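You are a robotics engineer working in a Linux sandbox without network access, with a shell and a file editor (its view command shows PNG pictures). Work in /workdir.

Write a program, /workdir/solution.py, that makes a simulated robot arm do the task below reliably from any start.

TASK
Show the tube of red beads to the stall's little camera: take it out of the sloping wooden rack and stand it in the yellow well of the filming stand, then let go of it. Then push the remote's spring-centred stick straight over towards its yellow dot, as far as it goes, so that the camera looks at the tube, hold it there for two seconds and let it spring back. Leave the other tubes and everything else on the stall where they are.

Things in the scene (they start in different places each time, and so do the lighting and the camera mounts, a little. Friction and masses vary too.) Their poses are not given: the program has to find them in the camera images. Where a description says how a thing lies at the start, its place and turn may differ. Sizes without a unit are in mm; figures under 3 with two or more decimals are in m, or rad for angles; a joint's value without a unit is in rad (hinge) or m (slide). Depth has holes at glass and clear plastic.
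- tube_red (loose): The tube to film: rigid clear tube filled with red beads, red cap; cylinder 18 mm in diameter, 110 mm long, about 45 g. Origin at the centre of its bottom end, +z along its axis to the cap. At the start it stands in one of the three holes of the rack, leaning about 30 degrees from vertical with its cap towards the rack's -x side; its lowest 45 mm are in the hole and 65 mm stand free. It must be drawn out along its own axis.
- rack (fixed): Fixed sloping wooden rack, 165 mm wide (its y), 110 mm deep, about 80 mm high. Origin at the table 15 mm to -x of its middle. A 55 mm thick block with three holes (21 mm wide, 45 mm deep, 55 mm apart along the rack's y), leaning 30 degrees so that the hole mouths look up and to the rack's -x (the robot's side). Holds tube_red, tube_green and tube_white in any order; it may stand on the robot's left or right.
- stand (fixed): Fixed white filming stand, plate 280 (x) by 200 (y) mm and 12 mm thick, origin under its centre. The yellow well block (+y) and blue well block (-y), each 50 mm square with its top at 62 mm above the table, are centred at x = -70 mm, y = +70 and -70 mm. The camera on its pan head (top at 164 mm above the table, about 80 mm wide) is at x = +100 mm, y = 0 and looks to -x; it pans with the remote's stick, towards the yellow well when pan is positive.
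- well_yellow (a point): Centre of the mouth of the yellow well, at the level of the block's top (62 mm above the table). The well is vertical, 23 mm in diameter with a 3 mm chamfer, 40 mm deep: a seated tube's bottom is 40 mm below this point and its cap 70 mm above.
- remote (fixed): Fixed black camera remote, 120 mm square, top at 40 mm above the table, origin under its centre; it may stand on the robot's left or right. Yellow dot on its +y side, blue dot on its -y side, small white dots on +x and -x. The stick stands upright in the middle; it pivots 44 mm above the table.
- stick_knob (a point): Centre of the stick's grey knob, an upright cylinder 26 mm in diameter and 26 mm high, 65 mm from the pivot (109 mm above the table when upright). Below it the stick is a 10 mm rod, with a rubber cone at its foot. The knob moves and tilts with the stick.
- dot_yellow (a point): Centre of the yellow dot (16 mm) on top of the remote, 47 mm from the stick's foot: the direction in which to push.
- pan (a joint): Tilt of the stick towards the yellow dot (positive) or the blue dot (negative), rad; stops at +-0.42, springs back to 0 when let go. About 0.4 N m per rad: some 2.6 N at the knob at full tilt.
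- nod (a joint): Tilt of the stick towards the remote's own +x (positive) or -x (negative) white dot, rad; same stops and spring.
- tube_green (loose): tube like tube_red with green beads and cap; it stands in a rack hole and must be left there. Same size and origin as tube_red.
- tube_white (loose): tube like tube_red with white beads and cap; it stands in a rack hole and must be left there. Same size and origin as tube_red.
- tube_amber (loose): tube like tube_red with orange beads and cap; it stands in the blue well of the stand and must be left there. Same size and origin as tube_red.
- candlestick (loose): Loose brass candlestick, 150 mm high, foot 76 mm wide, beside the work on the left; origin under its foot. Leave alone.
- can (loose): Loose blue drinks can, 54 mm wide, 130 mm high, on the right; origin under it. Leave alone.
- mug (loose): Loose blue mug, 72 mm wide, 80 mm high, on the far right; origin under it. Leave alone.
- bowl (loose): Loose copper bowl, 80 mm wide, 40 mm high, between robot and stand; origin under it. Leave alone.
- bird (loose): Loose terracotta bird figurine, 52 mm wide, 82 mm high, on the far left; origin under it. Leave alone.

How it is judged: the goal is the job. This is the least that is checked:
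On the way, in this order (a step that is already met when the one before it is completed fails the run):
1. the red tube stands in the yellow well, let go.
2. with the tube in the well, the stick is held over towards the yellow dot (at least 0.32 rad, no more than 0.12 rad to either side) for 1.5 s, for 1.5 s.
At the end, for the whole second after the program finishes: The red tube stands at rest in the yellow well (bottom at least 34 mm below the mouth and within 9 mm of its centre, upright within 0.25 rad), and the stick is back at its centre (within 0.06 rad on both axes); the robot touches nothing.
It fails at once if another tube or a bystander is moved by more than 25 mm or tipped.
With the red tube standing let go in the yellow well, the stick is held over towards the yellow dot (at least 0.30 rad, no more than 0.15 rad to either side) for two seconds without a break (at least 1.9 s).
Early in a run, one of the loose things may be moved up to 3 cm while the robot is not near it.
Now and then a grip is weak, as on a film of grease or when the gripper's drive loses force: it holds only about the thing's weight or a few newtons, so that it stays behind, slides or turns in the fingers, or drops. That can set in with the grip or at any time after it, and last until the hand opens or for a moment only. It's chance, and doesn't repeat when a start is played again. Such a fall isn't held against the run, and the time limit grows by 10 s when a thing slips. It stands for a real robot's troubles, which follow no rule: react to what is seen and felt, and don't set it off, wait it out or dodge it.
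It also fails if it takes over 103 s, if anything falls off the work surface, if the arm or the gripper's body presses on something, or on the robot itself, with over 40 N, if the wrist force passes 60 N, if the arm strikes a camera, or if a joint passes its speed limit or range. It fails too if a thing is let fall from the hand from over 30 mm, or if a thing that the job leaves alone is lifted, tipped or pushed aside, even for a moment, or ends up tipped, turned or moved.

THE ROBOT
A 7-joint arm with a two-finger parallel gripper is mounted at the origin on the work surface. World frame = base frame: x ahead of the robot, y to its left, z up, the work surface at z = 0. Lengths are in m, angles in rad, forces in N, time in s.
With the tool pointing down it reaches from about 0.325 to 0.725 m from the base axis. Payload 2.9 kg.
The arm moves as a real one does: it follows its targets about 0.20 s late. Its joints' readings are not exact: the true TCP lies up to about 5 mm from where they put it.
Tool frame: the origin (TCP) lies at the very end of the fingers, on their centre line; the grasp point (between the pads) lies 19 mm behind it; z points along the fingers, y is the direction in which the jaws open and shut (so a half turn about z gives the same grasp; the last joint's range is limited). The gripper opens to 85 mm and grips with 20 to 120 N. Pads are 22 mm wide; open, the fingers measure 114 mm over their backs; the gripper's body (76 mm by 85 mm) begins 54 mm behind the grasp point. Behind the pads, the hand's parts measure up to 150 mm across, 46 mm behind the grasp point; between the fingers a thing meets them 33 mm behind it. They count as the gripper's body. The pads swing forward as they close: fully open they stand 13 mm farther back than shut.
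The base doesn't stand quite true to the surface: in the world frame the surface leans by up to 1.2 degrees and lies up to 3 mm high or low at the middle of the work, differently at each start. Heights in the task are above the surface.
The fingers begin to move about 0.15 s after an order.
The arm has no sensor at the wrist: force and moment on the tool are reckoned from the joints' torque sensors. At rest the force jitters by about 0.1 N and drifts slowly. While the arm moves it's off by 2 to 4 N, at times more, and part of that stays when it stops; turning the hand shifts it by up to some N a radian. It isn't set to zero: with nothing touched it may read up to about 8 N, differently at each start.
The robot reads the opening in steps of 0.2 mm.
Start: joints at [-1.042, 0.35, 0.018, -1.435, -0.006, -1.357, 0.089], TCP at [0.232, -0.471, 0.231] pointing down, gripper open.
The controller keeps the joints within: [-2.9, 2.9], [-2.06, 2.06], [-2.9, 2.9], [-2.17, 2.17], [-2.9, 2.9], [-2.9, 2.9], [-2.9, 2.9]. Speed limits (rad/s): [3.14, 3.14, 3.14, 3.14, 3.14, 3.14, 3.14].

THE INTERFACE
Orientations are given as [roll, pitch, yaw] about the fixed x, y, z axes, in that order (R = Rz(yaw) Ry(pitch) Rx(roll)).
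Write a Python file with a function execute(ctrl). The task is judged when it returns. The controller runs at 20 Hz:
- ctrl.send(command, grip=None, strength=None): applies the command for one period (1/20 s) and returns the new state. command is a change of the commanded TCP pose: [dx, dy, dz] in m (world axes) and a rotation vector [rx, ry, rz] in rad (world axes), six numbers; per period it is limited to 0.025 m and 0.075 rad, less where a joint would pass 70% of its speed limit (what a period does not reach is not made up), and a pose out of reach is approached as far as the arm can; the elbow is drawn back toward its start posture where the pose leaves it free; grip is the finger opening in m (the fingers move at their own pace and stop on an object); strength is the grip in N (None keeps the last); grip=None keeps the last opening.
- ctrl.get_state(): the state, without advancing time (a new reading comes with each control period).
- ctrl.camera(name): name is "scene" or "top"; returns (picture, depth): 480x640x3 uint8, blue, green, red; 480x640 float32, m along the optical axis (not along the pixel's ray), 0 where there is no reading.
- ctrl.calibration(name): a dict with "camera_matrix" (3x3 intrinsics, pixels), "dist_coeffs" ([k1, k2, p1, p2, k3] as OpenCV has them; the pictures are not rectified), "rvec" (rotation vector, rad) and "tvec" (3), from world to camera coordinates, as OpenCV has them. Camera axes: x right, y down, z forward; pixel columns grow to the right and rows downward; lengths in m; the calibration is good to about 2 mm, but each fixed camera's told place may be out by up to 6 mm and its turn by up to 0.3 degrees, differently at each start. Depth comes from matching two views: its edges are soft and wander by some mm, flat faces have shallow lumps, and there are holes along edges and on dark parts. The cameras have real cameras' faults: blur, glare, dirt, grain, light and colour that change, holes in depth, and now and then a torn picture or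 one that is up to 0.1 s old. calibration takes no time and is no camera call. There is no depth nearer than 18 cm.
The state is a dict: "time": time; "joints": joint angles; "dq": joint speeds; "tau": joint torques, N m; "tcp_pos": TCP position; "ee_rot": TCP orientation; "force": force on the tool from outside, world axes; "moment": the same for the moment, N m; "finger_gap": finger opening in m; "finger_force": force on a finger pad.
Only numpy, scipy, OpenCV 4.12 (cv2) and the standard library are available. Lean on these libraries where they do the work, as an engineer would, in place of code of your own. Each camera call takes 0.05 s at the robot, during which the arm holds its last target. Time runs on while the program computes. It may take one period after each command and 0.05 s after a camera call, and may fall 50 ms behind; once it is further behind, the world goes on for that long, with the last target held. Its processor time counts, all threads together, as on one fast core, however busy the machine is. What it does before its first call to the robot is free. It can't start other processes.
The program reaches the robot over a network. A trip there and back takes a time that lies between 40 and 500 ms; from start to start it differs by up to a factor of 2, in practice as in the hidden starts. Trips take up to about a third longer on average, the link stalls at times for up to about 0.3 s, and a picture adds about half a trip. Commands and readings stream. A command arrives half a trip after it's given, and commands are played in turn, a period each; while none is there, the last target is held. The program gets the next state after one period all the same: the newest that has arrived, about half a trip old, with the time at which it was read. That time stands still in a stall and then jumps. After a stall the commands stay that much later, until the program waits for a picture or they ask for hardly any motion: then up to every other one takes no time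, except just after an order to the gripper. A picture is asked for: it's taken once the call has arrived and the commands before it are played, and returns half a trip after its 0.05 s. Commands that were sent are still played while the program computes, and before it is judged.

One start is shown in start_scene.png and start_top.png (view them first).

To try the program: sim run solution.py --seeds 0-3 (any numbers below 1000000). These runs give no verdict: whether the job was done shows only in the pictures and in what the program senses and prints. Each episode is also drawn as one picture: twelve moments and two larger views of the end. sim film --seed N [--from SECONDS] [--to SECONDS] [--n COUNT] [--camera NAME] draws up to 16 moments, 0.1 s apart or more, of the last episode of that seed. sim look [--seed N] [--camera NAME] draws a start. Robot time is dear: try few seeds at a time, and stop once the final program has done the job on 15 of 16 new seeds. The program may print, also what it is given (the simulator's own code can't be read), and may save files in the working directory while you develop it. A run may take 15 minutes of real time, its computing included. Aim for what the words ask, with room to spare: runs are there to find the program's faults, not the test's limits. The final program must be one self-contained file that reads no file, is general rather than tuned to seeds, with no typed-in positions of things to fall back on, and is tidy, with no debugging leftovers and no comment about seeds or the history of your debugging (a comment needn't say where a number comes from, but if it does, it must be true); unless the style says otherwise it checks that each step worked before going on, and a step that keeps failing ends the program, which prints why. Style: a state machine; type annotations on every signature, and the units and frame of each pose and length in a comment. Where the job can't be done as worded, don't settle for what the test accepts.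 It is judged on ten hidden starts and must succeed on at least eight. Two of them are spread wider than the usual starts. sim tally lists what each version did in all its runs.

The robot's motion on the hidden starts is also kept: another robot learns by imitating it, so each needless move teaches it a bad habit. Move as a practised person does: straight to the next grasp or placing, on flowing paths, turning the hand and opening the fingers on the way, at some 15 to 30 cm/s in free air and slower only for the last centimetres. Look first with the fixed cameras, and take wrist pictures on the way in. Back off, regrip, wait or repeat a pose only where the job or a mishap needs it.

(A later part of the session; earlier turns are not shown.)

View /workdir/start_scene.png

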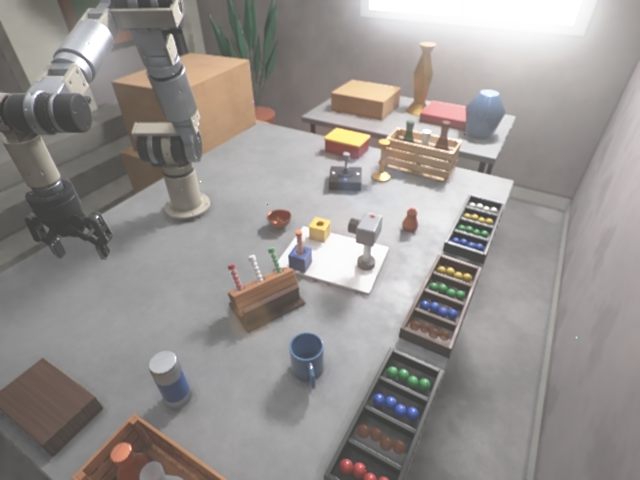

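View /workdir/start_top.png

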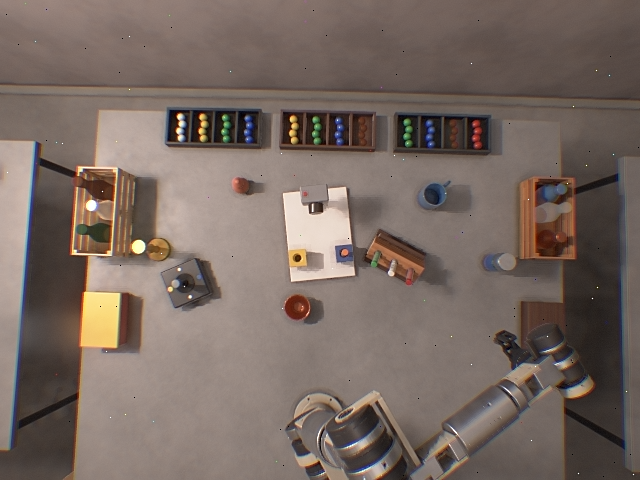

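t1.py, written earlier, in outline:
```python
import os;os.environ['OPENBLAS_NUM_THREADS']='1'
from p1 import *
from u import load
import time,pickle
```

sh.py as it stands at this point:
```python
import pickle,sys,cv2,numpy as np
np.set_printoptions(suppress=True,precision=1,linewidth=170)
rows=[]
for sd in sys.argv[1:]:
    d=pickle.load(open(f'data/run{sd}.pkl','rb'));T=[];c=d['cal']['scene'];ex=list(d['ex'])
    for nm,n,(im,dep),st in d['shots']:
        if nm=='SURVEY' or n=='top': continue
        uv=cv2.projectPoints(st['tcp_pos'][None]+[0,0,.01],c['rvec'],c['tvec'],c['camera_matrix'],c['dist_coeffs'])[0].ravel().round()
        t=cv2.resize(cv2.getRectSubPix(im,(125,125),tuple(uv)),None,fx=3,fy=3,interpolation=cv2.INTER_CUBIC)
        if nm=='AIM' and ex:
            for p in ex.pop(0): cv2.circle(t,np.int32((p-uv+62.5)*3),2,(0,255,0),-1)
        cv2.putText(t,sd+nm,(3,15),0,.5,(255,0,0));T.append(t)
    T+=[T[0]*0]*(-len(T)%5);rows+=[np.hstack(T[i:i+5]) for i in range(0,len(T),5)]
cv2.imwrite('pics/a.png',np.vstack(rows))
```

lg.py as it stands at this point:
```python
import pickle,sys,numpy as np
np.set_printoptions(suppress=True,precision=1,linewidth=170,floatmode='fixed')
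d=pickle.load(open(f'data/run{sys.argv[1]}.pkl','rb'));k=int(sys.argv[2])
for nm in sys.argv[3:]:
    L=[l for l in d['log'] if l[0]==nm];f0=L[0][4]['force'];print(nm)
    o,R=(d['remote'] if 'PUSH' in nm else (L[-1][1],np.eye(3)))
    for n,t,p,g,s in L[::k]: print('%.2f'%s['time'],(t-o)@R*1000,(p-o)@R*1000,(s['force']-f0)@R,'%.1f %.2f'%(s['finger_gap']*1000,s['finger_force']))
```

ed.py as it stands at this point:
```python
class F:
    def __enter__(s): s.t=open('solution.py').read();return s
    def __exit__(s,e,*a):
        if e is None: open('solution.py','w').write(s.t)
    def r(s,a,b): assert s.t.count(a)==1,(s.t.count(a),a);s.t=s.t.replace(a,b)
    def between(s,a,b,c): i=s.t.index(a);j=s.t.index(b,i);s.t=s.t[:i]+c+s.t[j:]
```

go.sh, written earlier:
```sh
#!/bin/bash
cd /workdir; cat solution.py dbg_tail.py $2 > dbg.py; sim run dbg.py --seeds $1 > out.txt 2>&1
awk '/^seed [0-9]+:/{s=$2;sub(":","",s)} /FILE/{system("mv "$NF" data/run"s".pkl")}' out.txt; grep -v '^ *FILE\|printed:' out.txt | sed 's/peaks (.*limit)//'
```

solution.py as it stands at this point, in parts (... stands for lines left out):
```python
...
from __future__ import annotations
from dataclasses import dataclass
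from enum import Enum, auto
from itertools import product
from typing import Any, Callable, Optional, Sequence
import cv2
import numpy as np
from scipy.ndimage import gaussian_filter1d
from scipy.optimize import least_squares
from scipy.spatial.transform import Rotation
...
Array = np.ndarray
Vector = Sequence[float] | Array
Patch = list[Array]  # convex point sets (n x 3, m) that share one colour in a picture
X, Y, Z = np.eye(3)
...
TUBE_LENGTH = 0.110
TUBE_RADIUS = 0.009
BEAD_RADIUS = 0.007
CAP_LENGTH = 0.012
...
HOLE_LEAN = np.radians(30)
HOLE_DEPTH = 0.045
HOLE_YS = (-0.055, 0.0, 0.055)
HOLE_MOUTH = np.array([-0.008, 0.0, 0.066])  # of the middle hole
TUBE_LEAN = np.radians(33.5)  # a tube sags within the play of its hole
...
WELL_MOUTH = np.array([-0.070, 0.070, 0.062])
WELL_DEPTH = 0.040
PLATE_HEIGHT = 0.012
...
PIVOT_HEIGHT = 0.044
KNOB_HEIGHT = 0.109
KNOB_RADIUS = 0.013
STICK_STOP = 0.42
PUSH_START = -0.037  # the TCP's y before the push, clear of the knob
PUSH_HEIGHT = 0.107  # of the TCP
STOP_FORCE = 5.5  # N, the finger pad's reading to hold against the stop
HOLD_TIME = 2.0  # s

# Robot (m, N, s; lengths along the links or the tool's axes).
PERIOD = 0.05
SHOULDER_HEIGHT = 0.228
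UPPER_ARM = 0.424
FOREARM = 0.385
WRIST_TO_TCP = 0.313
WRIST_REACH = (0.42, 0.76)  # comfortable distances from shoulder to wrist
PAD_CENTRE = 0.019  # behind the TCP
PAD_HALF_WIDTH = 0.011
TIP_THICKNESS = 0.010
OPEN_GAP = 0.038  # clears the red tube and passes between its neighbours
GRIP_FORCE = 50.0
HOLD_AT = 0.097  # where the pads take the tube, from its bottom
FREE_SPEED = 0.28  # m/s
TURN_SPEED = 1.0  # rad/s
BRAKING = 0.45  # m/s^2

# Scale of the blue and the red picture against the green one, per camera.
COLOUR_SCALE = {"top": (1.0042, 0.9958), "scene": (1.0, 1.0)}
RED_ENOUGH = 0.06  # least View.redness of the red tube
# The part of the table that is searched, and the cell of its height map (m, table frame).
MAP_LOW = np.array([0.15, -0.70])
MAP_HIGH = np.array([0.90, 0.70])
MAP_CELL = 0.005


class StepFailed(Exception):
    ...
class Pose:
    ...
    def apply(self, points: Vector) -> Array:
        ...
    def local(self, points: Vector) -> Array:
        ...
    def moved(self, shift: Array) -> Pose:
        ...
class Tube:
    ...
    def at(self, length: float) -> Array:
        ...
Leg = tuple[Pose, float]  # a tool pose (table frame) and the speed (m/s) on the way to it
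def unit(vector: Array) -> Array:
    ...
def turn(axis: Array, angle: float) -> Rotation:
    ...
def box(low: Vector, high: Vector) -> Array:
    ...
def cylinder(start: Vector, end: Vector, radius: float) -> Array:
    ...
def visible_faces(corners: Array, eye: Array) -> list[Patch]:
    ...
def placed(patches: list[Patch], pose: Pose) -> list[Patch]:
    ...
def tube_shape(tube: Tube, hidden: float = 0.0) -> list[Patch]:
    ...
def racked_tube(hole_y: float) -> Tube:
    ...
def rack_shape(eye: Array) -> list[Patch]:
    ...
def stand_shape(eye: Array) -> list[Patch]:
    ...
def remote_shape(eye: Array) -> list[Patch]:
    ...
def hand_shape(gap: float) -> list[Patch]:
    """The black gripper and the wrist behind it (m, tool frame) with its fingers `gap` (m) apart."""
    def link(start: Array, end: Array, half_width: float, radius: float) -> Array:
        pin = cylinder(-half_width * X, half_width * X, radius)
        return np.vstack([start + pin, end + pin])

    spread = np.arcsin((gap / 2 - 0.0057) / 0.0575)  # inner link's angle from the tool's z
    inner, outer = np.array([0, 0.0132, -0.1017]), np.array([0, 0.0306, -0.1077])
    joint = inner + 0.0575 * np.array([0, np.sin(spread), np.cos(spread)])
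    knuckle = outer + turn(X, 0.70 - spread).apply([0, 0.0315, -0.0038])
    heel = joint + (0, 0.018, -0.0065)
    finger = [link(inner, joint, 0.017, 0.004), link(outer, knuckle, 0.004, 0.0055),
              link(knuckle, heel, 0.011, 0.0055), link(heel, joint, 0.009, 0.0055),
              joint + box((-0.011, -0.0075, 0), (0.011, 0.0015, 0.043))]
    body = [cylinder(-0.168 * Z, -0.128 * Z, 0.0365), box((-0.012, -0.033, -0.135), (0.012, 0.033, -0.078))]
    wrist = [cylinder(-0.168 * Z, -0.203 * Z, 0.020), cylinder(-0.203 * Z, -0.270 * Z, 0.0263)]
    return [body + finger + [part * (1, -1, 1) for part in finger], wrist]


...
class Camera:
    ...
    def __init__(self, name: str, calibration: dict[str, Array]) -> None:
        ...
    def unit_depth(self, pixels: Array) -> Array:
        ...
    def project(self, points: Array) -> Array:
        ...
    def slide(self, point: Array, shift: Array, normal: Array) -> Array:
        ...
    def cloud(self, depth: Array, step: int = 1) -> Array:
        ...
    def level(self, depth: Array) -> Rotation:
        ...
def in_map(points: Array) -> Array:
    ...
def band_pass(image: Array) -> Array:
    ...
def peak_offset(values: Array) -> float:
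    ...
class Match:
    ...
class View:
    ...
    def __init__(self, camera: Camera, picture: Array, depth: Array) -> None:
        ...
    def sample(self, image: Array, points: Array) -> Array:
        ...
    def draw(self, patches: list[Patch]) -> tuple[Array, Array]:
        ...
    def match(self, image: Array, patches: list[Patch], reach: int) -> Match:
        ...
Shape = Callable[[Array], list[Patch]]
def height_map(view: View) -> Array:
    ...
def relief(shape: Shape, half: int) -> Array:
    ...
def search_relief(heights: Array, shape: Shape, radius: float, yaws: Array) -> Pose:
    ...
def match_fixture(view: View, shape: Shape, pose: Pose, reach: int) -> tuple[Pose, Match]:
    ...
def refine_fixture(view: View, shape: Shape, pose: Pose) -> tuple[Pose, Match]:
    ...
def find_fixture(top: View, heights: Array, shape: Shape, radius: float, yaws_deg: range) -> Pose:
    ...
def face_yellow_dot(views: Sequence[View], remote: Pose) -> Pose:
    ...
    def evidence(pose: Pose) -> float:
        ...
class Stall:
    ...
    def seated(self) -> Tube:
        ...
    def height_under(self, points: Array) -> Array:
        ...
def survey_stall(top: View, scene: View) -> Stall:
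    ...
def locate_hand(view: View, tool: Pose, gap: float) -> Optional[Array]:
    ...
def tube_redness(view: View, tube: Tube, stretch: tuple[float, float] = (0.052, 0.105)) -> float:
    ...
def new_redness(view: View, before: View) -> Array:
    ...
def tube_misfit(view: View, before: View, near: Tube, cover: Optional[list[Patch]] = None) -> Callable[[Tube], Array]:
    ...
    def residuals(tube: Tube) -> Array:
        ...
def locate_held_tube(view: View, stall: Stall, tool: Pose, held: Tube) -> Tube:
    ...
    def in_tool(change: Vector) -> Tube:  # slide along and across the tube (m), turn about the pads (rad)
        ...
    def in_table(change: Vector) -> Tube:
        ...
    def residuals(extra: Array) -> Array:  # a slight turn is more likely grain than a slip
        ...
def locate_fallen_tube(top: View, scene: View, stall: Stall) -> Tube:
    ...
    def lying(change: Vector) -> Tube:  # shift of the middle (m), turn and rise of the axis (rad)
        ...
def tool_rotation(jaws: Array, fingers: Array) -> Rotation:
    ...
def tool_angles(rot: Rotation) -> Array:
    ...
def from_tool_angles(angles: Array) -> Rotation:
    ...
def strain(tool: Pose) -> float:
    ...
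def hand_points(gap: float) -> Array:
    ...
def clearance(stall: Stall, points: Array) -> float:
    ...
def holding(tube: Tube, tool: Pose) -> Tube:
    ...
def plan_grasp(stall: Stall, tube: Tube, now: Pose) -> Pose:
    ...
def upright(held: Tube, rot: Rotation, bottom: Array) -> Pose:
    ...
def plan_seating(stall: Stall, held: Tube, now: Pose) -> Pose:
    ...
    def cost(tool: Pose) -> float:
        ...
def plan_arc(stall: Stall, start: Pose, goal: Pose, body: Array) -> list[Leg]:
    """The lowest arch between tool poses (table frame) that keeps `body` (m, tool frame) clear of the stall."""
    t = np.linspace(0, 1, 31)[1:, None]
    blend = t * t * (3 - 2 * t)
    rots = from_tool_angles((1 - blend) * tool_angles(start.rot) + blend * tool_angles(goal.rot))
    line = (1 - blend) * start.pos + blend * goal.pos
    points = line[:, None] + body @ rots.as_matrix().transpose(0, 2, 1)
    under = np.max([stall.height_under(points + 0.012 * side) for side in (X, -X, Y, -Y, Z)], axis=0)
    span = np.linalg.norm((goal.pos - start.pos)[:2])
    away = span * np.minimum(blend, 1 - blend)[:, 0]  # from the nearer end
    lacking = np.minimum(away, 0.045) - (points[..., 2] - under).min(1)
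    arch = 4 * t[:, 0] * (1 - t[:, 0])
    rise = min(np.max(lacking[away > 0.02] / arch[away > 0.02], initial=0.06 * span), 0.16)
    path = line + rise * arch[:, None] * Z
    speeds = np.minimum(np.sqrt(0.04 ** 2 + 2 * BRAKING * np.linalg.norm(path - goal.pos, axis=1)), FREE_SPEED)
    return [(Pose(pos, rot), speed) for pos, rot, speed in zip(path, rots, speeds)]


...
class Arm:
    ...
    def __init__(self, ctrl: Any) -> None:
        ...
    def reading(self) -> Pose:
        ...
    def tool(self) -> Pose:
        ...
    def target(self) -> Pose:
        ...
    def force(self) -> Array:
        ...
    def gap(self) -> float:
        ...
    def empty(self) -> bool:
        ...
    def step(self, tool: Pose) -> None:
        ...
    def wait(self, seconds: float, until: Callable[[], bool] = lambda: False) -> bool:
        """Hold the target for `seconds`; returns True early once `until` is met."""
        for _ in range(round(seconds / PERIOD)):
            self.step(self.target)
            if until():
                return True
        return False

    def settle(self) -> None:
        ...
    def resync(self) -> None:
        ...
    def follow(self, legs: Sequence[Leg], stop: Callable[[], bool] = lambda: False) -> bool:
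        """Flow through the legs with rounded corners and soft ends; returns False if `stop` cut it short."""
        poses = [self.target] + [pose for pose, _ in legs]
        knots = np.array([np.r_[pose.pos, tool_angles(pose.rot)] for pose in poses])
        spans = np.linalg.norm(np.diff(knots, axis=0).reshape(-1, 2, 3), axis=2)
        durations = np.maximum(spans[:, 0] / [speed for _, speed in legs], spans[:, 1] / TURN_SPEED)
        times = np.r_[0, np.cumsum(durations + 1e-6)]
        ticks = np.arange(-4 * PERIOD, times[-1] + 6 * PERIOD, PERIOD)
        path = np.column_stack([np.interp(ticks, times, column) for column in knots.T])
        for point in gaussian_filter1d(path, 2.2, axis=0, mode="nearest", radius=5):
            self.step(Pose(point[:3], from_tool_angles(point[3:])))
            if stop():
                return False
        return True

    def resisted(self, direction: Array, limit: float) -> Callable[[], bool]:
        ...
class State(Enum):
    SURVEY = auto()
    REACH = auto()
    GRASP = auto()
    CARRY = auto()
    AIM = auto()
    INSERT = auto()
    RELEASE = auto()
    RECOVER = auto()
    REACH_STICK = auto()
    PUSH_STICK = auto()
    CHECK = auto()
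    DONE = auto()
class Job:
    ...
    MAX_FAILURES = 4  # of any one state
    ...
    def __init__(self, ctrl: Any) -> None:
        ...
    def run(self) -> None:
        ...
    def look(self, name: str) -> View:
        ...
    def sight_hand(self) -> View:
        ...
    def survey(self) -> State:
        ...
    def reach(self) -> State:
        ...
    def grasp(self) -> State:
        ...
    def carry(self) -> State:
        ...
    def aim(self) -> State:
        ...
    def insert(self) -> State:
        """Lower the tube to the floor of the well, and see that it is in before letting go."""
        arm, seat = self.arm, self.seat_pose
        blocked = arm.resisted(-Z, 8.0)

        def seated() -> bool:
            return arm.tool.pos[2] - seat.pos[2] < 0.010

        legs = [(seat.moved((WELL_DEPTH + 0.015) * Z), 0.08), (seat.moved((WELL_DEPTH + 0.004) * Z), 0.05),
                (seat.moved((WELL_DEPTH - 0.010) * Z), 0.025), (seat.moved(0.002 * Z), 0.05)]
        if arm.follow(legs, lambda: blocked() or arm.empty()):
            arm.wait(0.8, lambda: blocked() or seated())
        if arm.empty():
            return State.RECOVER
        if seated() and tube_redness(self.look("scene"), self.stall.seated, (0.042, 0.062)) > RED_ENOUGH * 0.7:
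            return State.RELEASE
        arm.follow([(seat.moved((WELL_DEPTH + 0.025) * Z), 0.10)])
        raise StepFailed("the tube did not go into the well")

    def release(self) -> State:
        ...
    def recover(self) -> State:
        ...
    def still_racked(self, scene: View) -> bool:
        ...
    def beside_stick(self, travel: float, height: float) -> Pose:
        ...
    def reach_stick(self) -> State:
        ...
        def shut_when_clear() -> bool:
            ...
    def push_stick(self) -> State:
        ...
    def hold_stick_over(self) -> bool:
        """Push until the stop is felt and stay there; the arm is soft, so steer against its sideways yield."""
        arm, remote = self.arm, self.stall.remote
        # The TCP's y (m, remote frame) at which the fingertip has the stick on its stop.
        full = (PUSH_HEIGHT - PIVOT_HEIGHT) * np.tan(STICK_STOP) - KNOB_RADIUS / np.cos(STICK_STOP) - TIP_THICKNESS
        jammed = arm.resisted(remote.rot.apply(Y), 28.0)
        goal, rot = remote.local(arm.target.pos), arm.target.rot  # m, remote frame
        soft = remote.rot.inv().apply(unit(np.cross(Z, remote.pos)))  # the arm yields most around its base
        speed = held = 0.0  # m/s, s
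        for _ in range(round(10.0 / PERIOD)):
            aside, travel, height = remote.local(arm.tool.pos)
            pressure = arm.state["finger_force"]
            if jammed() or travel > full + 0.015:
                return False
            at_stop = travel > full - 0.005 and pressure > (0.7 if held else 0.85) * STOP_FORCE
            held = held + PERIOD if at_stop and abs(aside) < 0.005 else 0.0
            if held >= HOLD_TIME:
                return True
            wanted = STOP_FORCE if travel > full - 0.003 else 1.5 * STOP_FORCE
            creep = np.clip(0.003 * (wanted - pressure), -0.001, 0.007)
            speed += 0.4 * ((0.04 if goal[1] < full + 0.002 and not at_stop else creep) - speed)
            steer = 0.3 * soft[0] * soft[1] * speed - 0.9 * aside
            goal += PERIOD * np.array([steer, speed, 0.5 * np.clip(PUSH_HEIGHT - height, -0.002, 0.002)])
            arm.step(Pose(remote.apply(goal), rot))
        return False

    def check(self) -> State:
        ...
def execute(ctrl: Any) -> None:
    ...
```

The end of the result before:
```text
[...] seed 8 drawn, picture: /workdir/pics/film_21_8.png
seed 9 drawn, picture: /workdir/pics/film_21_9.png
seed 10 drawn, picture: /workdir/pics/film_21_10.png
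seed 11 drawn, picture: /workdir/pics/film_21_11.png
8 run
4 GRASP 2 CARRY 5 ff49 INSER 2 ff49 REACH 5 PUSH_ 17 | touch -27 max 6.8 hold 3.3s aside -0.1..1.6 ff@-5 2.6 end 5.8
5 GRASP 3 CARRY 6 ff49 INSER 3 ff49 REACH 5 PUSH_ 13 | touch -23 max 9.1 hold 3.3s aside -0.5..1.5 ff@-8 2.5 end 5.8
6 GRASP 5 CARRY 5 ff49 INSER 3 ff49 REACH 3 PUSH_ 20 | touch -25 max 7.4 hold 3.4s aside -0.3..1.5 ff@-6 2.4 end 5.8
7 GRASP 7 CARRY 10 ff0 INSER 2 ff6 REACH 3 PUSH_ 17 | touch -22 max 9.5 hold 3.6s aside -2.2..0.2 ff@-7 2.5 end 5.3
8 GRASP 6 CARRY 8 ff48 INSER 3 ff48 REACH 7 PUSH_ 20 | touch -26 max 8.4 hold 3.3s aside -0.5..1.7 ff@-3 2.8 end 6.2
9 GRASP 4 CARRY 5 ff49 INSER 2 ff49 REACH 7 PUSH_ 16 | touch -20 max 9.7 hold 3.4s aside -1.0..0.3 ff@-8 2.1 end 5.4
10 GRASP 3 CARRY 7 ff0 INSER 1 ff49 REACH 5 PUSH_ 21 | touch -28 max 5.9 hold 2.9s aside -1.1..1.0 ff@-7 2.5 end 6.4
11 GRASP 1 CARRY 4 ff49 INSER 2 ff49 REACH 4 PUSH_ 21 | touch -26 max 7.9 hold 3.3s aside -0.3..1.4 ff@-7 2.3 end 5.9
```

```bash
cd /workdir; cat > t6.py <<'E'
import os;os.environ['OPENBLAS_NUM_THREADS']='1'
from t1 import overlay
from solution import *
import pickle
np.set_printoptions(suppress=True,linewidth=170,precision=1,floatmode='fixed')
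def ssd(view,before,tool,gap,reach=9):
    masks,corner=view.draw(placed(hand_shape(gap),tool));size=np.array(masks.shape[:0:-1])+2*reach
    crop=lambda im:cv2.warpAffine(im,np.float32(np.c_[np.eye(2),reach-corner]),size,borderMode=cv2.BORDER_REPLICATE)
    I,B=crop(view.colour),crop(before.colour)
    out=cv2.dilate(np.pad(masks.sum(0),reach),np.ones((9,9)))==0
    B=B*np.median(I[out]/(B[out]+.01),axis=0)
    sc=0;q=0
    for m in masks:
        d=np.median(I[np.pad(m,reach)>.9],axis=0)
        a,b=((I-B)**2).sum(2),((I-d)**2).sum(2)
        L=np.clip((a-b)/(((B-d)**2).sum(2)+.15),-.6,.6)
        sc=sc+cv2.matchTemplate(np.float32(L),cv2.GaussianBlur(m,(0,0),.8),cv2.TM_CCORR)
    r,c=np.add(np.unravel_index(sc[1:-1,1:-1].argmax(),(2*reach-1,)*2),1)
    return np.array([peak_offset(sc[r,c-1:c+2])+c-reach,peak_offset(sc[r-1:r+2,c])+r-reach]),sc[r,c]/masks.sum()
T=[]
for sd in(0,1,3,4,5,6,7,8,9,10,11):
    d=pickle.load(open(f'data/run{sd}.pkl','rb'));c=Camera('scene',d['cal']['scene']);b=View(c,*d['shots'][1][2]);print(sd,end=' ')
    for nm,n,im,st in d['shots'][2:]:
        if nm=='RECOVER':continue
        v=View(c,*im);P=Pose(st['tcp_pos'],Rotation.from_euler('xyz',st['ee_rot']));g=st['finger_gap'];mid=P.apply(-.07*Z);k=c.pose.local(mid)[2]/.391
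        m=v.match(np.minimum(v.grey,1),placed(hand_shape(g),P),9);s,q=ssd(v,b,P,g);print(nm[:1],m.shift*k,s*k,'%.2f'%q,end=' | ')
        if (nm,sd) in(('REACH',6),('REACH',8),('REACH',0),('AIM',3),('AIM',6)): T+=[overlay(v,placed(hand_shape(g),P.moved(c.slide(mid,x,unit(mid-c.pose.pos)))),90,4.2) for x in(m.shift,s)]
    print()
cv2.imwrite('pics/b.png',np.vstack([np.hstack(T[:10:2]),np.hstack(T[1:10:2])]))
d=pickle.load(open('data/run6.pkl','rb'))
for l in d['log'][10:100:6]: print(l[2]*1000,l[4]['joints'],l[4]['dq'])
E
python3 t6.py; python3 sh.py 7; python3 lg.py 7 3 CARRY | head -14;  python3 lg.py 7 3 INSERT
```

View /workdir/pics/b.png

View /workdir/pics/a.png

```text
0 R [-2.2 -9.7] [ -2.3 -12.5] 0.43 | A [  1.5 -10.4] [  2.2 -12.1] 0.47 | I [  0.8 -10.0] [  2.9 -13.3] 0.40 | R [-0.5 -6.2] [-1.8 -8.0] 0.45 | C [-0.1 -6.1] [-1.3 -8.1] 0.47 | 
1 R [ 1.6 -1.1] [ 0.7 -1.0] 0.20 | A [ 2.1 -3.1] [ 1.6 -4.0] 0.28 | I [ 2.8 -2.3] [ 2.9 -6.6] 0.26 | R [-2.0 -2.1] [ 0.6 -7.6] 0.30 | C [-1.4 -2.4] [ 0.7 -6.0] 0.32 | 
3 R [3.5 0.2] [ 3.1 -1.0] 0.33 | A [-0.4 -2.3] [ 0.0 -1.9] 0.40 | I [-0.0 -1.6] [ 0.7 -2.8] 0.33 | R [-3.0  1.4] [-3.2 -1.5] 0.36 | C [-3.7  0.0] [-3.6 -0.9] 0.41 | 
4 R [-5.4 -6.5] [-5.7 -8.5] 0.34 | A [-1.7 -9.2] [ -0.4 -11.8] 0.40 | I [-1.7 -8.1] [-1.8 -6.8] 0.41 | R [-0.1 -5.1] [-2.3 -5.1] 0.43 | C [ 0.6 -4.4] [-1.0 -3.7] 0.38 | 
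5 R [ 1.8 -1.0] [ 1.3 -0.0] 0.34 | A [-0.7 -3.2] [-0.0 -5.2] 0.36 | I [-0.8 -4.3] [  2.3 -15.4] 0.33 | R [-3.9 -0.7] [-4.9 -2.6] 0.28 | C [-4.4 -1.6] [-6.1 -2.0] 0.31 | 
6 R [-2.5  0.5] [-3.9 -1.6] 0.31 | A [ 2.9 -8.3] [ 3.2 -7.5] 0.44 | A [ 2.4 -6.7] [ 2.2 -6.5] 0.44 | I [ 2.5 -6.3] [ 3.2 -8.1] 0.43 | R [ 3.7 -3.3] [ 4.2 -2.9] 0.45 | C [ 3.4 -2.6] [ 3.9 -2.3] 0.41 | 
7 R [ 2.0 -4.6] [ 1.6 -4.9] 0.49 | R [ 2.4 -5.2] [ 2.1 -5.7] 0.49 | A [ 2.1 -6.4] [ 2.1 -6.6] 0.42 | I [ 2.3 -6.8] [ 3.3 -7.6] 0.38 | R [-0.3 -6.9] [-0.2 -6.1] 0.28 | C [-0.4 -2.8] [-0.3 -4.1] 0.31 | 
8 R [0.1 3.6] [0.7 6.5] 0.31 | A [7.3 2.2] [5.7 6.9] 0.37 | A [7.2 1.7] [7.2 3.5] 0.37 | I [7.9 2.5] [8.2 2.2] 0.43 | R [7.6 3.8] [7.0 4.1] 0.47 | C [7.6 3.6] [7.0 4.3] 0.42 | 
9 R [ 3.6 -6.4] [ 2.3 -7.5] 0.42 | A [-2.1 -9.2] [ -0.9 -11.6] 0.39 | I [-0.5 -9.3] [ -0.3 -11.5] 0.38 | R [ -3.1 -10.2] [ -3.5 -15.7] 0.31 | C [ -3.5 -10.3] [ -4.2 -19.1] 0.29 | 
10 R [ 3.4 -3.0] [ 3.4 -4.2] 0.40 | R [ 3.0 -4.7] [ 3.3 -5.7] 0.40 | A [ 5.5 -7.4] [ 5.1 -6.6] 0.38 | I [ 5.9 -8.4] [ 6.2 -7.9] 0.44 | R [ 6.7 -6.1] [ 6.0 -6.3] 0.43 | C [ 6.9 -4.9] [ 6.2 -5.6] 0.40 | 
11 R [-8.9 -0.5] [-9.7  1.2] 0.30 | A [-3.4 -3.4] [-2.9 -5.5] 0.47 | I [-4.5 -2.6] [-2.9 -5.4] 0.46 | R [-1.9  0.8] [-2.8  2.1] 0.41 | C [-1.7  0.6] [-2.0  1.3] 0.37 | 
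[ 229.5 -470.8  229.2] [-1.0  0.3  0.0 -1.4 -0.0 -1.4  0.1] [ 0.0 -0.0 -0.0 -0.0 -0.0 -0.0 -0.0]
[ 236.7 -435.9  245.7] [-1.0  0.3  0.0 -1.5 -0.0 -1.4  0.1] [ 0.3 -0.5 -0.0 -0.4  0.0  0.0  0.1]
[ 249.9 -363.9  256.6] [-0.9  0.1  0.0 -1.6 -0.0 -1.3  0.2] [ 0.4 -0.5  0.1 -0.5 -0.0  0.1  0.2]
[ 265.7 -281.3  258.3] [-0.8 -0.0  0.1 -1.8 -0.0 -1.3  0.2] [ 0.4 -0.5  0.2 -0.5 -0.0  0.1  0.4]
[ 280.0 -201.3  256.1] [-0.6 -0.1  0.1 -1.9 -0.0 -1.3  0.4] [ 0.5 -0.4  0.3 -0.3  0.1  0.1  0.5]
[ 296.8 -120.2  251.3] [-0.5 -0.2  0.2 -2.0  0.0 -1.3  0.5] [ 0.5 -0.2  0.3 -0.2  0.1  0.1  0.5]
[313.7 -36.5 244.5] [-0.3 -0.3  0.3 -2.1  0.0 -1.3  0.7] [ 0.5 -0.0  0.4 -0.1  0.0  0.1  0.6]
[328.8  48.5 236.4] [-0.2 -0.3  0.5 -2.1  0.0 -1.2  0.9] [ 0.5  0.2  0.4  0.0 -0.1  0.1  0.6]
[341.7 125.9 224.5] [-0.0 -0.2  0.6 -2.0 -0.0 -1.2  1.1] [ 0.5  0.4  0.3  0.2 -0.3  0.1  0.6]
[355.8 197.7 214.2] [ 0.1 -0.1  0.6 -2.0 -0.1 -1.2  1.2] [ 0.5  0.5  0.2  0.3 -0.4  0.1  0.6]
[372.4 282.9 199.0] [ 0.3  0.1  0.7 -1.9 -0.3 -1.1  1.4] [ 0.5  0.6  0.0  0.4 -0.5  0.0  0.4]
[388.2 355.6 180.3] [ 0.4  0.3  0.6 -1.8 -0.4 -1.1  1.5] [ 0.5  0.4 -0.1  0.3 -0.3  0.0  0.2]
[394.5 397.8 161.9] [ 0.5  0.4  0.6 -1.7 -0.5 -1.1  1.5] [ 0.3  0.2 -0.2  0.2 -0.1  0.1  0.0]
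[399.0 410.0 149.1] [ 0.6  0.4  0.5 -1.7 -0.5 -1.1  1.5] [ 0.2  0.1 -0.2  0.1 -0.0  0.1 -0.1]
[400.0 411.5 145.9] [ 0.6  0.4  0.5 -1.7 -0.4 -1.1  1.5] [ 0.1  0.0 -0.2  0.0  0.1  0.0 -0.1]
CARRY
7.04 [-126.3 -285.8  -85.7] [-126.9 -285.6  -85.8] [0.0 0.0 0.0] 16.7 48.76
7.23 [-126.7 -285.7  -85.2] [-127.0 -285.6  -86.0] [-0.1  0.3  4.0] 16.7 49.14
7.36 [-129.0 -285.1  -81.6] [-127.0 -285.6  -86.0] [-0.1  0.5  5.1] 16.7 49.31
7.52 [-133.8 -283.9  -74.0] [-127.0 -285.6  -86.0] [-0.4  0.6  4.9] 16.7 49.31
7.67 [-139.4 -282.5  -65.3] [-127.6 -285.3  -86.5] [ 1.2 -0.1 -4.0] 17.8 5.03
7.81 [-145.2 -281.1  -56.3] [-130.5 -284.6  -85.9] [ 0.8  0.4 -4.8] 17.8 3.53
7.95 [-152.7 -279.3  -44.7] [-133.3 -284.1  -79.2] [-0.2  0.2 -5.7] 17.8 2.87
8.11 [-161.6 -275.3  -28.1] [-137.3 -283.0  -68.9] [-0.0 -0.4 -6.8] 17.8 3.45
8.28 [-161.5 -261.7  -10.0] [-142.5 -281.4  -57.8] [ 0.0 -1.7 -8.5] 17.5 3.58
13.00 [-126.3 -285.8  -85.7] [-126.1 -285.4  -85.5] [ 0.2  0.9 -3.8] 16.7 48.71
13.14 [-126.7 -285.7  -85.2] [-126.1 -285.4  -85.5] [ 0.0  1.1 -3.4] 16.7 48.72
13.26 [-129.0 -285.1  -81.6] [-126.2 -285.4  -85.6] [-0.7  1.7 -0.1] 16.7 48.97
13.45 [-133.8 -283.9  -74.0] [-126.2 -285.3  -85.6] [-0.4  1.2  0.4] 16.7 49.05
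INSERT
17.31 [-3.4  1.0 71.0] [-3.3  1.3 70.9] [0.0 0.0 0.0] 17.8 6.14
17.44 [-3.3  0.9 70.2] [-3.3  1.3 70.9] [-0.1 -0.0 -0.1] 17.8 6.14
17.53 [-2.4  0.7 65.4] [-3.3  1.3 70.9] [-0.0  0.0 -0.1] 17.8 6.14
17.77 [-0.9  0.2 56.1] [-3.3  1.1 70.8] [-0.0  0.0 -0.1] 17.8 6.14
17.92 [-0.1  0.0 47.4] [-3.4  1.0 70.3] [-0.2  0.5  0.0] 17.8 6.14
18.04 [-0.0 -0.0 41.2] [-2.3  1.0 68.0] [-0.7  0.1  1.0] 17.8 6.14
18.21 [-0.0 -0.0 37.0] [ 0.0  1.4 59.6] [-1.0 -0.2  0.8] 17.8 6.14
18.33 [-0.0 -0.0 33.2] [ 0.0  1.5 51.9] [-0.5 -0.2  1.0] 17.8 6.14
18.43 [-0.0 -0.0 29.0] [ 0.1  1.1 46.7] [-0.5 -0.8  1.2] 17.8 6.14
18.65 [-0.0 -0.0 23.2] [ 0.2  0.5 38.8] [-1.2 -0.3  0.9] 17.8 6.14
18.81 [-0.0 -0.0 15.9] [ 0.2  0.4 34.4] [-0.5 -0.2  1.0] 17.8 6.14
18.94 [-0.0 -0.0  8.6] [ 0.2  0.3 30.6] [-0.9 -0.8  0.8] 17.8 6.14
19.11 [-0.0 -0.0  2.6] [ 0.2  0.2 24.5] [-0.2 -1.3  0.1] 17.8 6.14
19.25 [-0.0 -0.0  0.3] [ 0.1  0.3 18.1] [ 0.2 -0.5  0.1] 17.8 6.14
19.41 [-0.0 -0.0 -0.0] [ 0.1  0.3 10.6] [0.3 0.2 0.1] 17.8 6.13
```

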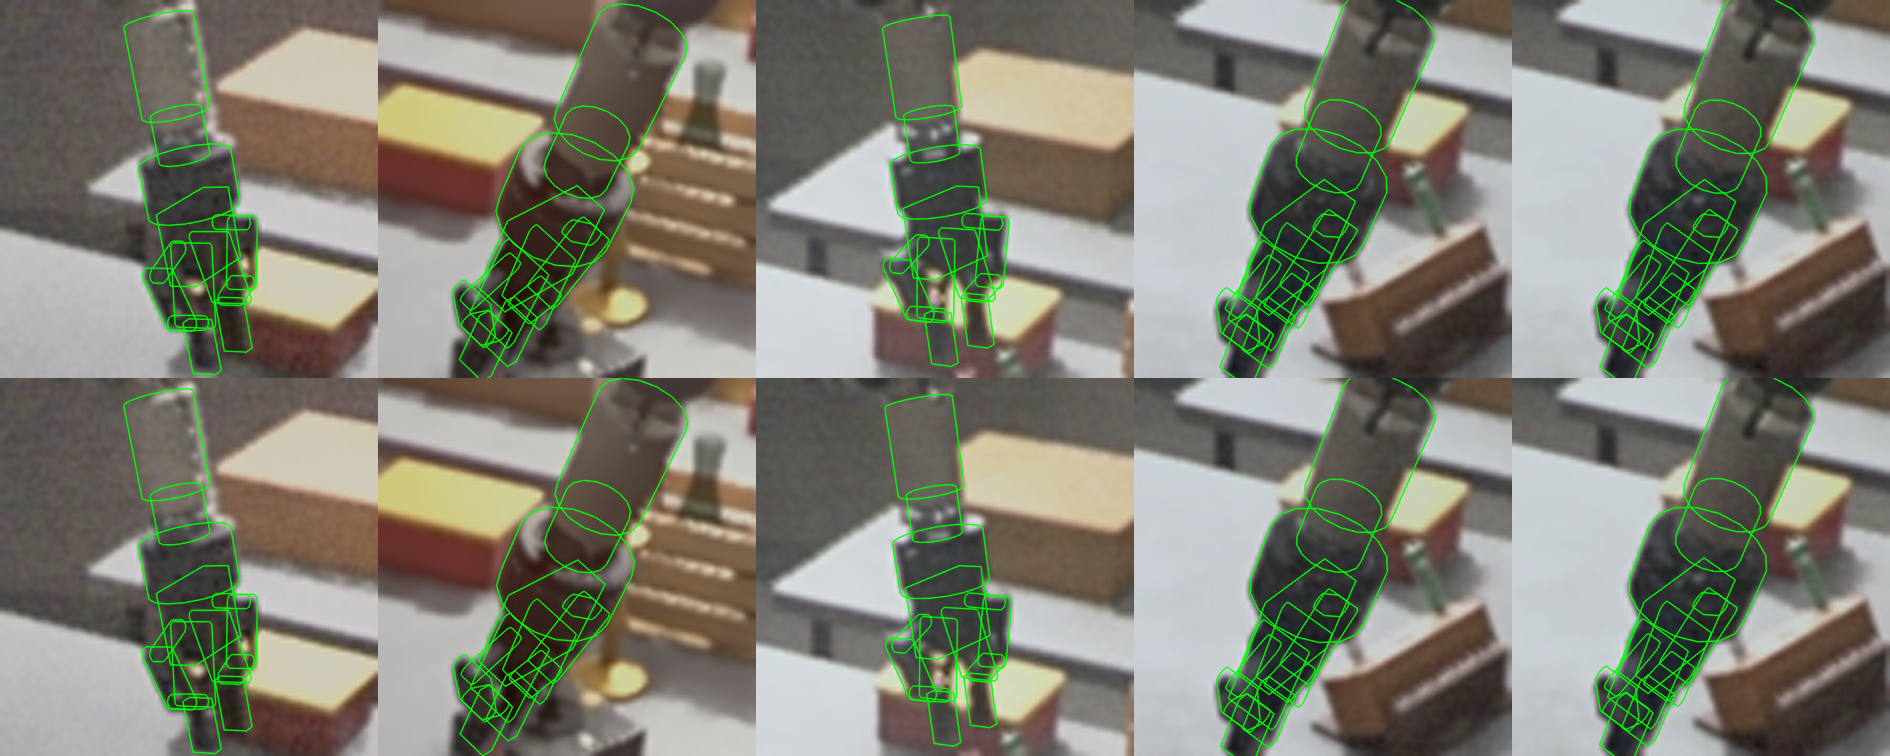

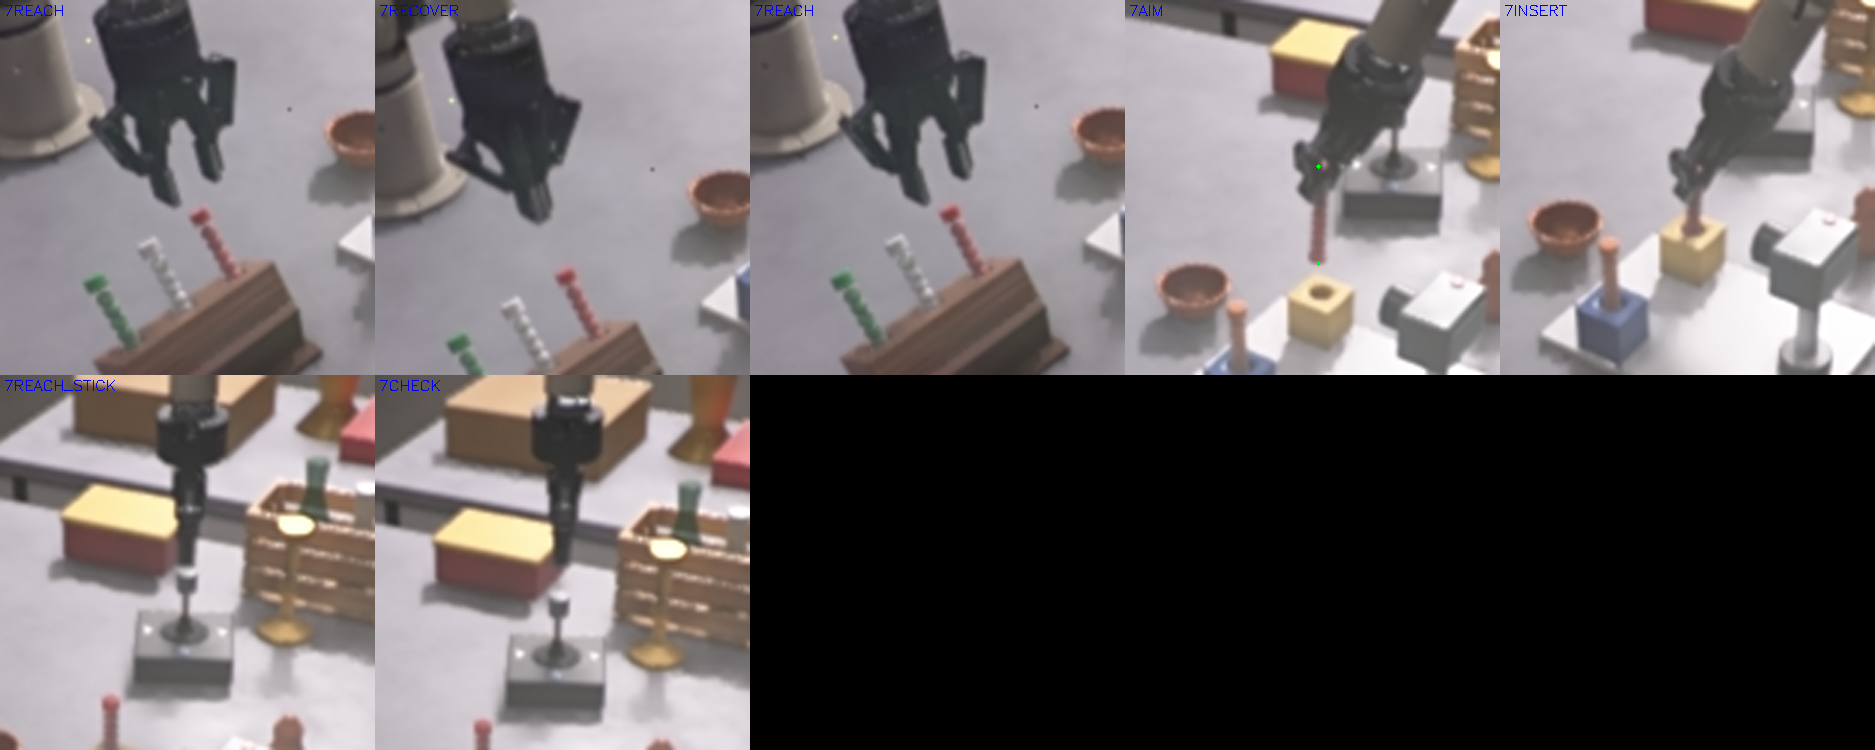

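```bash
cd /workdir; python3 - <<'E'
from ed import F
with F() as f:
    f.r("    return [body + finger + [part * (1, -1, 1) for part in finger], wrist]","    glossy_top = [cylinder(-0.166 * Z, -0.170 * Z, 0.0365)]\n    return [body + finger + [part * (1, -1, 1) for part in finger], glossy_top, wrist]")
    f.r("wrist = [cylinder(-0.168 * Z","wrist = [cylinder(-0.170 * Z")
    f.r("    arch = 4 * t[:, 0] * (1 - t[:, 0])\n","")
    f.r("    points = line[:, None] + body @","""    arch = 4 * t[:, 0] * (1 - t[:, 0])
    wrists = (line + rots.apply(-WRIST_TO_TCP * Z)) * (1, 1, 0)
    cramped = max(WRIST_REACH[0] - np.linalg.norm(wrists[len(t) // 2]), 0)  # swing wide of the robot's base
    line += min(cramped, 0.15 * span) * arch[:, None] ** 2 * unit(wrists[len(t) // 2])
    points = line[:, None] + body @""")
    f.r("    span = np.linalg.norm((goal.pos - start.pos)[:2])\n","")
    f.r("    t = np.linspace(0, 1, 31)[1:, None]\n","    span = np.linalg.norm((goal.pos - start.pos)[:2])\n    t = np.linspace(0, 1, 31)[1:, None]\n")
    f.r("(0.042, 0.062)) > RED_ENOUGH * 0.7","(0.046, 0.066)) > RED_ENOUGH * 0.6")
    f.r("RED_ENOUGH = 0.06","RED_ENOUGH = 0.05")
    f.r("        speed = held = 0.0  # m/s, s\n","        speed, at_stop, since = 0.0, False, arm.state[\"time\"]  # speed in m/s\n")
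    f.between("            at_stop = travel > full - 0.005","                return True\n            wanted",'''            if not at_stop or abs(aside) > 0.005:
                since = arm.state["time"]
            at_stop = travel > full - 0.003 and pressure > (0.7 if at_stop else 0.8) * STOP_FORCE
            if at_stop and arm.state["time"] - since >= HOLD_TIME:
''')
    f.r("travel > full - 0.003 else","travel > full - 0.002 else")
    f.r("HOLD_TIME = 2.0  # s","HOLD_TIME = 1.9  # s; the arm's lag adds at least 0.2 s")
    f.r("TIP_THICKNESS = 0.010","TIP_THICKNESS = 0.0095")
E
python3 t6.py | head -11 | sed -E 's/\] \[[^]]*\] [0-9.]+/]/g'
cat > f_drop.py <<'E'
_n=[0,0]
def _hook(s,g):
    if s.name=='CARRY' or _n[1]:
        j=s.job;a=j.arm.target.pos[:2];f=np.linalg.norm(a-j.grasp_pose.pos[:2])/np.linalg.norm(j.stall.seated.bottom[:2]-j.grasp_pose.pos[:2])
        if _n[1] or f>0.2+0.7*(j.stall.remote.pos[0]*1e5%1):
            _n[1]+=1
            if _n[1]<8: return 0.03
    return g
E
cat > f_miss.py <<'E'
_g,_i=Job.grasp,Job.insert;_m=[0]
def grasp(j):
    r=_g(j);h=j.held;a=turn(Y,0.4*np.sign(j.stall.remote.pos[1])).apply(h.axis);j.held=Tube(h.at(HOLD_AT)-(HOLD_AT-.015)*a,a);return r
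def insert(j):
    _m[0]+=1
    if _m[0]==1: j.seat_pose=j.seat_pose.moved(np.array([-.006,.008,0]))
    return _i(j)
Job.grasp,Job.insert=grasp,insert
E
./go.sh 12-15 f_drop.py; ./go.sh 16-17 f_miss.py
```

```text
0 R [ -2.7 -13.8] | A [  1.4 -10.6] | I [  0.8 -10.2] | R [-0.4 -6.1] | C [-0.1 -6.0] | 
1 R [ 2.4 -0.5] | A [ 2.4 -3.2] | I [ 2.9 -2.7] | R [-1.8 -1.5] | C [-1.2 -1.5] | 
3 R [3.5 0.2] | A [ 0.7 -4.7] | I [ 0.2 -4.1] | R [-2.7 -1.4] | C [-3.2 -1.9] | 
4 R [-6.0 -8.2] | A [-1.5 -9.6] | I [ -0.8 -10.3] | R [-0.1 -5.0] | C [ 0.5 -4.4] | 
5 R [ 1.9 -1.0] | A [-0.6 -3.3] | I [-0.4 -4.6] | R [-3.8 -1.0] | C [-4.3 -1.9] | 
6 R [-4.0 -6.7] | A [ 2.9 -8.5] | A [ 2.4 -7.1] | I [ 2.5 -6.5] | R [ 3.7 -3.3] | C [ 3.4 -2.7] | 
7 R [ 2.0 -4.4] | R [ 2.4 -5.0] | A [ 2.7 -7.3] | I [ 2.8 -7.4] | R [-0.0 -8.9] | C [-0.2 -6.9] | 
8 R [0.8 2.9] | A [7.7 1.7] | A [7.5 1.5] | I [7.9 1.5] | R [7.5 3.9] | C [7.5 3.6] | 
9 R [ 3.6 -6.4] | A [-1.6 -9.0] | I [  0.1 -10.2] | R [ -2.9 -11.0] | C [ -3.3 -10.8] | 
10 R [ 2.8 -6.3] | R [ 2.8 -7.1] | A [ 5.8 -8.1] | I [ 6.0 -8.8] | R [ 7.4 -4.8] | C [ 7.4 -4.6] | 
11 R [-8.9 -1.1] | A [-3.2 -3.5] | I [-4.2 -2.8] | R [-1.9  0.9] | C [-1.7  0.6] | 
seed 12: stopped at 38.62 s: the force at the wrist passed 60 N (38.62 s, 0.48 s of it while the program computed)
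  : {'wrist_N': 62.44, 'joint_speed': 0.76}
    [SURVEY 0.0] r0.00 r0.00 r0.00 r0.00 r0.31 r0.21 r0.31 r0.21 [REACH 1.2]   hand [-1.1  6.   0.8] ang [-20.7 -13.6  -0.1] q0.43
    r0.21 r0.21 [GRASP 5.2] [CARRY 7.2] CARRY failed: the tube slipped out of the fingers.
    [RECOVER 9.8] r0.00 r0.00 r0.00 r0.21   fallen [823.1 -67.9  18.3] [-33.3 -93.9  -9. ]
    [REACH 14.3]   hand [ 2.3 -0.1 -1.9] ang [-109.6   28.6   -0.1] q0.33
    [GRASP 18.9] [CARRY 20.8] [AIM 26.4]   hand [-2.9  0.7  2.8] ang [ 51.7 -61.6  18.8] q0.36
      held d [1.5 2.  4.3] turn -3.5
    [INSERT 27.9] [RECOVER 29.8] r0.00 r0.00 r0.00 r0.21   fallen [541.5 295.4  17.1] [ 22.2 -97.  -10.3]
    [REACH 34.8] 
seed 13: ran (50.48 s, 0.49 s of it while the program computed)
  : {'wrist_N': 59.87, 'joint_speed': 0.65}
    [SURVEY 0.0] r0.00 r0.01 r0.00 r0.00 r0.29 r0.30 r0.29 r0.30 [REACH 0.9]   hand [-3.4  5.5  2.7] ang [-11.3 -13.5  -0.4] q0.47
    r0.30 r0.30 [GRASP 4.0] [CARRY 5.9] CARRY failed: the tube slipped out of the fingers.
    [RECOVER 8.8] r0.02 r0.00 r0.00 r0.30   fallen [ 563.2 -162.8   22.9] [11.3 86.9 48.2]
    [REACH 12.5]   hand [-1.   0.7 -2.6] ang [-97.4 -24.5  -0.1] q0.34
    [GRASP 16.4] GRASP failed: the fingers met something on the way to the tube.
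    [RECOVER 18.6] r0.01 r0.00 r0.00 r0.30   fallen [ 562.8 -165.5   20.9] [10.8 87.  48.2]
    [REACH 22.7]   hand [-0.1  0.4 -0.9] ang [-97.1 -24.5  -0. ] q0.36
    [GRASP 26.6] [CARRY 28.5] [AIM 31.0]   hand [0.2 0.4 6. ] ang [-116.9   36.8    0.1] q0.40
      held d [  6.   11.8 -12.2] turn -0.1
    [INSERT 32.2] INSERT failed: the tube did not go into the well.
    [AIM 34.6]   hand [-0.5 -2.  -0.9] ang [-117.1   36.7    0. ] q0.43
      held d [-1.4 -2.7  0.6] turn 1.1
    [INSERT 35.2] r0.23 [RELEASE 37.6] [REACH_STICK 38.0]   hand [-1.   1.7 -2.1] ang [-34.3   0.    0.1] q0.37
    r0.29 [PUSH_STICK 42.0] [CHECK 48.3] r0.30 Done: the red tube stands in the yellow well and has been shown to the camera.
seed 14: stopped at 24.02 s: the force at the wrist passed 60 N (24.02 s, 0.52 s of it while the program computed)
  : {'wrist_N': 60.3, 'joint_speed': 0.42}
    [SURVEY 0.0] r0.01 r0.00 r0.02 r0.00 r0.23 r0.32 r0.23 r0.32 [REACH 0.9]   hand [ 0.7  5.1 -0.4] ang [-146.4   13.5   -0.2] q0.31
    r0.32 r0.32 [GRASP 4.4] [CARRY 6.2] CARRY failed: the tube slipped out of the fingers.
    [RECOVER 8.8] r0.02 r0.01 r0.00 r0.32   fallen [ 489.5 -203.3    7. ] [ 19.2 -97.3  12.8]
    [REACH 12.2]   hand [-1.5 -0.2  2.4] ang [-78.5  25.    0.2] q0.38
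    [GRASP 14.9] GRASP failed: the fingers met something on the way to the tube.
    [RECOVER 16.3] r0.06 r0.32 r0.01 r0.00 r0.00 r0.32   fallen [ 489.5 -203.6    7.4] [ 19.2 -97.6  10.2]
    [REACH 20.1]   hand [ 1.2  0.7 -2.2] ang [-79.   16.7   0. ] q0.37
    [GRASP 22.9] 
seed 15: ran (52.38 s, 0.71 s of it while the program computed)
  : {'wrist_N': 3.64, 'joint_speed': 0.41}
    [SURVEY 0.0] r0.05 r0.03 r0.00 r0.00 r0.28 r0.20 r0.28 r0.20 [REACH 1.2]   hand [-5.2  6.9  5.1] ang [-14.1 -14.    0. ] q0.15
    r0.19 r0.20 [GRASP 7.0] [CARRY 9.1] CARRY failed: the tube slipped out of the fingers.
    [RECOVER 12.0] r0.00 r0.06 r0.00 r0.20   fallen [ 161.7 -698.4  -39.9] [-21.8  71.7  66.3]
    [REACH 16.4]   hand [ 4.6 -2.1 -5.8] ang [-73.1 -14.4  -0. ] q0.24
    [GRASP 19.6] GRASP failed: the fingers have no firm hold of the tube.
    [RECOVER 23.2] r0.00 r0.07 r0.00 r0.20   fallen [ 251.2 -606.1  -22.5] [-9.8 67.3 73.3]
    [REACH 26.4]   hand [-0.5 -0.2  2. ] ang [-81.7  -8.7  -0.1] q0.43
    [GRASP 28.9] GRASP failed: the fingers have no firm hold of the tube.
    [RECOVER 32.8] r0.00 r0.06 r0.00 r0.20   fallen [ 255.1 -603.2  -29.7] [-22.9  69.6  68.1]
    [REACH 35.5]   hand [-0.5 -0.5 -0.4] ang [-71.9  -0.    0.1] q0.34
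    [GRASP 38.0] GRASP failed: the fingers have no firm hold of the tube.
    [RECOVER 41.8] r0.00 r0.06 r0.00 r0.20   fallen [ 256.6 -604.3  -30.3] [-20.7  69.   69.3]
    [REACH 44.5]   hand [ 0.7 -0.1 -0.2] ang [-73.2 -23.   -0.1] q0.56
    [GRASP 46.9] Giving up, GRASP keeps failing: the fingers have no firm hold of the tube.
seed 12 drawn, picture: /workdir/pics/film_25_12.png
seed 13 drawn, picture: /workdir/pics/film_25_13.png
seed 14 drawn, picture: /workdir/pics/film_25_14.png
seed 15 drawn, picture: /workdir/pics/film_25_15.png
4 run
seed 16: stopped at 14.81 s: the force at the wrist passed 60 N (14.81 s, 0.47 s of it while the program computed)
  : {'wrist_N': 60.27, 'joint_speed': 0.32}
    [SURVEY 0.0] r0.28 r0.19 r0.00 r0.01 r0.00 r0.00 r0.28 r0.19 [REACH 1.1]   hand [ 2.7  7.9 -3.9] ang [-21.4 -13.8  -0.4] q0.42
    r0.18 r0.19 [GRASP 4.1] [CARRY 6.1] [AIM 9.3]   hand [0.5 6.6 1.8] ang [-1.6 43.1  0.1] q0.29
      held d [-40.    1.2 -16. ] turn -20.4
    AIM failed: the tube has turned in the fingers.
    [AIM 11.7]   hand [-0.9 -5.6  3.5] ang [-1.5 22.6 -0. ] q0.17
      held d [ 2.8 -0.1 -0.7] turn -0.8
    [INSERT 12.6] 
seed 17: ran (26.02 s, 0.28 s of it while the program computed)
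  : {'wrist_N': 59.01, 'joint_speed': 0.35}
    [SURVEY 0.0] r0.01 r0.00 r0.00 r0.00 r0.32 r0.16 r0.32 r0.16 [REACH 0.8]   hand [-3.6  5.   5.7] ang [-28.1 -13.8  -0.3] q0.36
    r0.16 r0.16 [GRASP 5.9] [CARRY 8.0] [AIM 11.0]   hand [ 1.5  2.2 -3. ] ang [-7.6 -2.8  0.1] q0.29
      held d [41.3 -5.5 -1.2] turn 25.8
    AIM failed: the tube has turned in the fingers.
    [AIM 12.7]   hand [ 1.5 -0.6  0.7] ang [-7.8 22.9  0. ] q0.31
      held d [-1.5  0.2 -1. ] turn 0.3
    [INSERT 13.5] INSERT failed: the tube did not go into the well.
    [AIM 15.9]   hand [0.  0.4 0.1] ang [-7.8 23.2 -0.1] q0.34
      held d [-2.1  0.3 -0. ] turn -1.5
    [INSERT 16.7] INSERT failed: the tube did not go into the well.
    [AIM 19.0]   hand [ 0.6 -1.1  1.1] ang [-7.8 21.8 -0. ] q0.30
      held d [-1.4  0.2 -0.5] turn -1.2
    [INSERT 19.7] INSERT failed: the tube did not go into the well.
    [AIM 21.8]   hand [ 0.1 -0.2  0.5] ang [-7.8 20.5 -0.1] q0.30
      held d [ 1.6 -0.2  1.4] turn 0.9
    [INSERT 22.4] Giving up, INSERT keeps failing: the tube did not go into the well.
seed 16 drawn, picture: /workdir/pics/film_27_16.png
seed 17 drawn, picture: /workdir/pics/film_27_17.png
2 run
```

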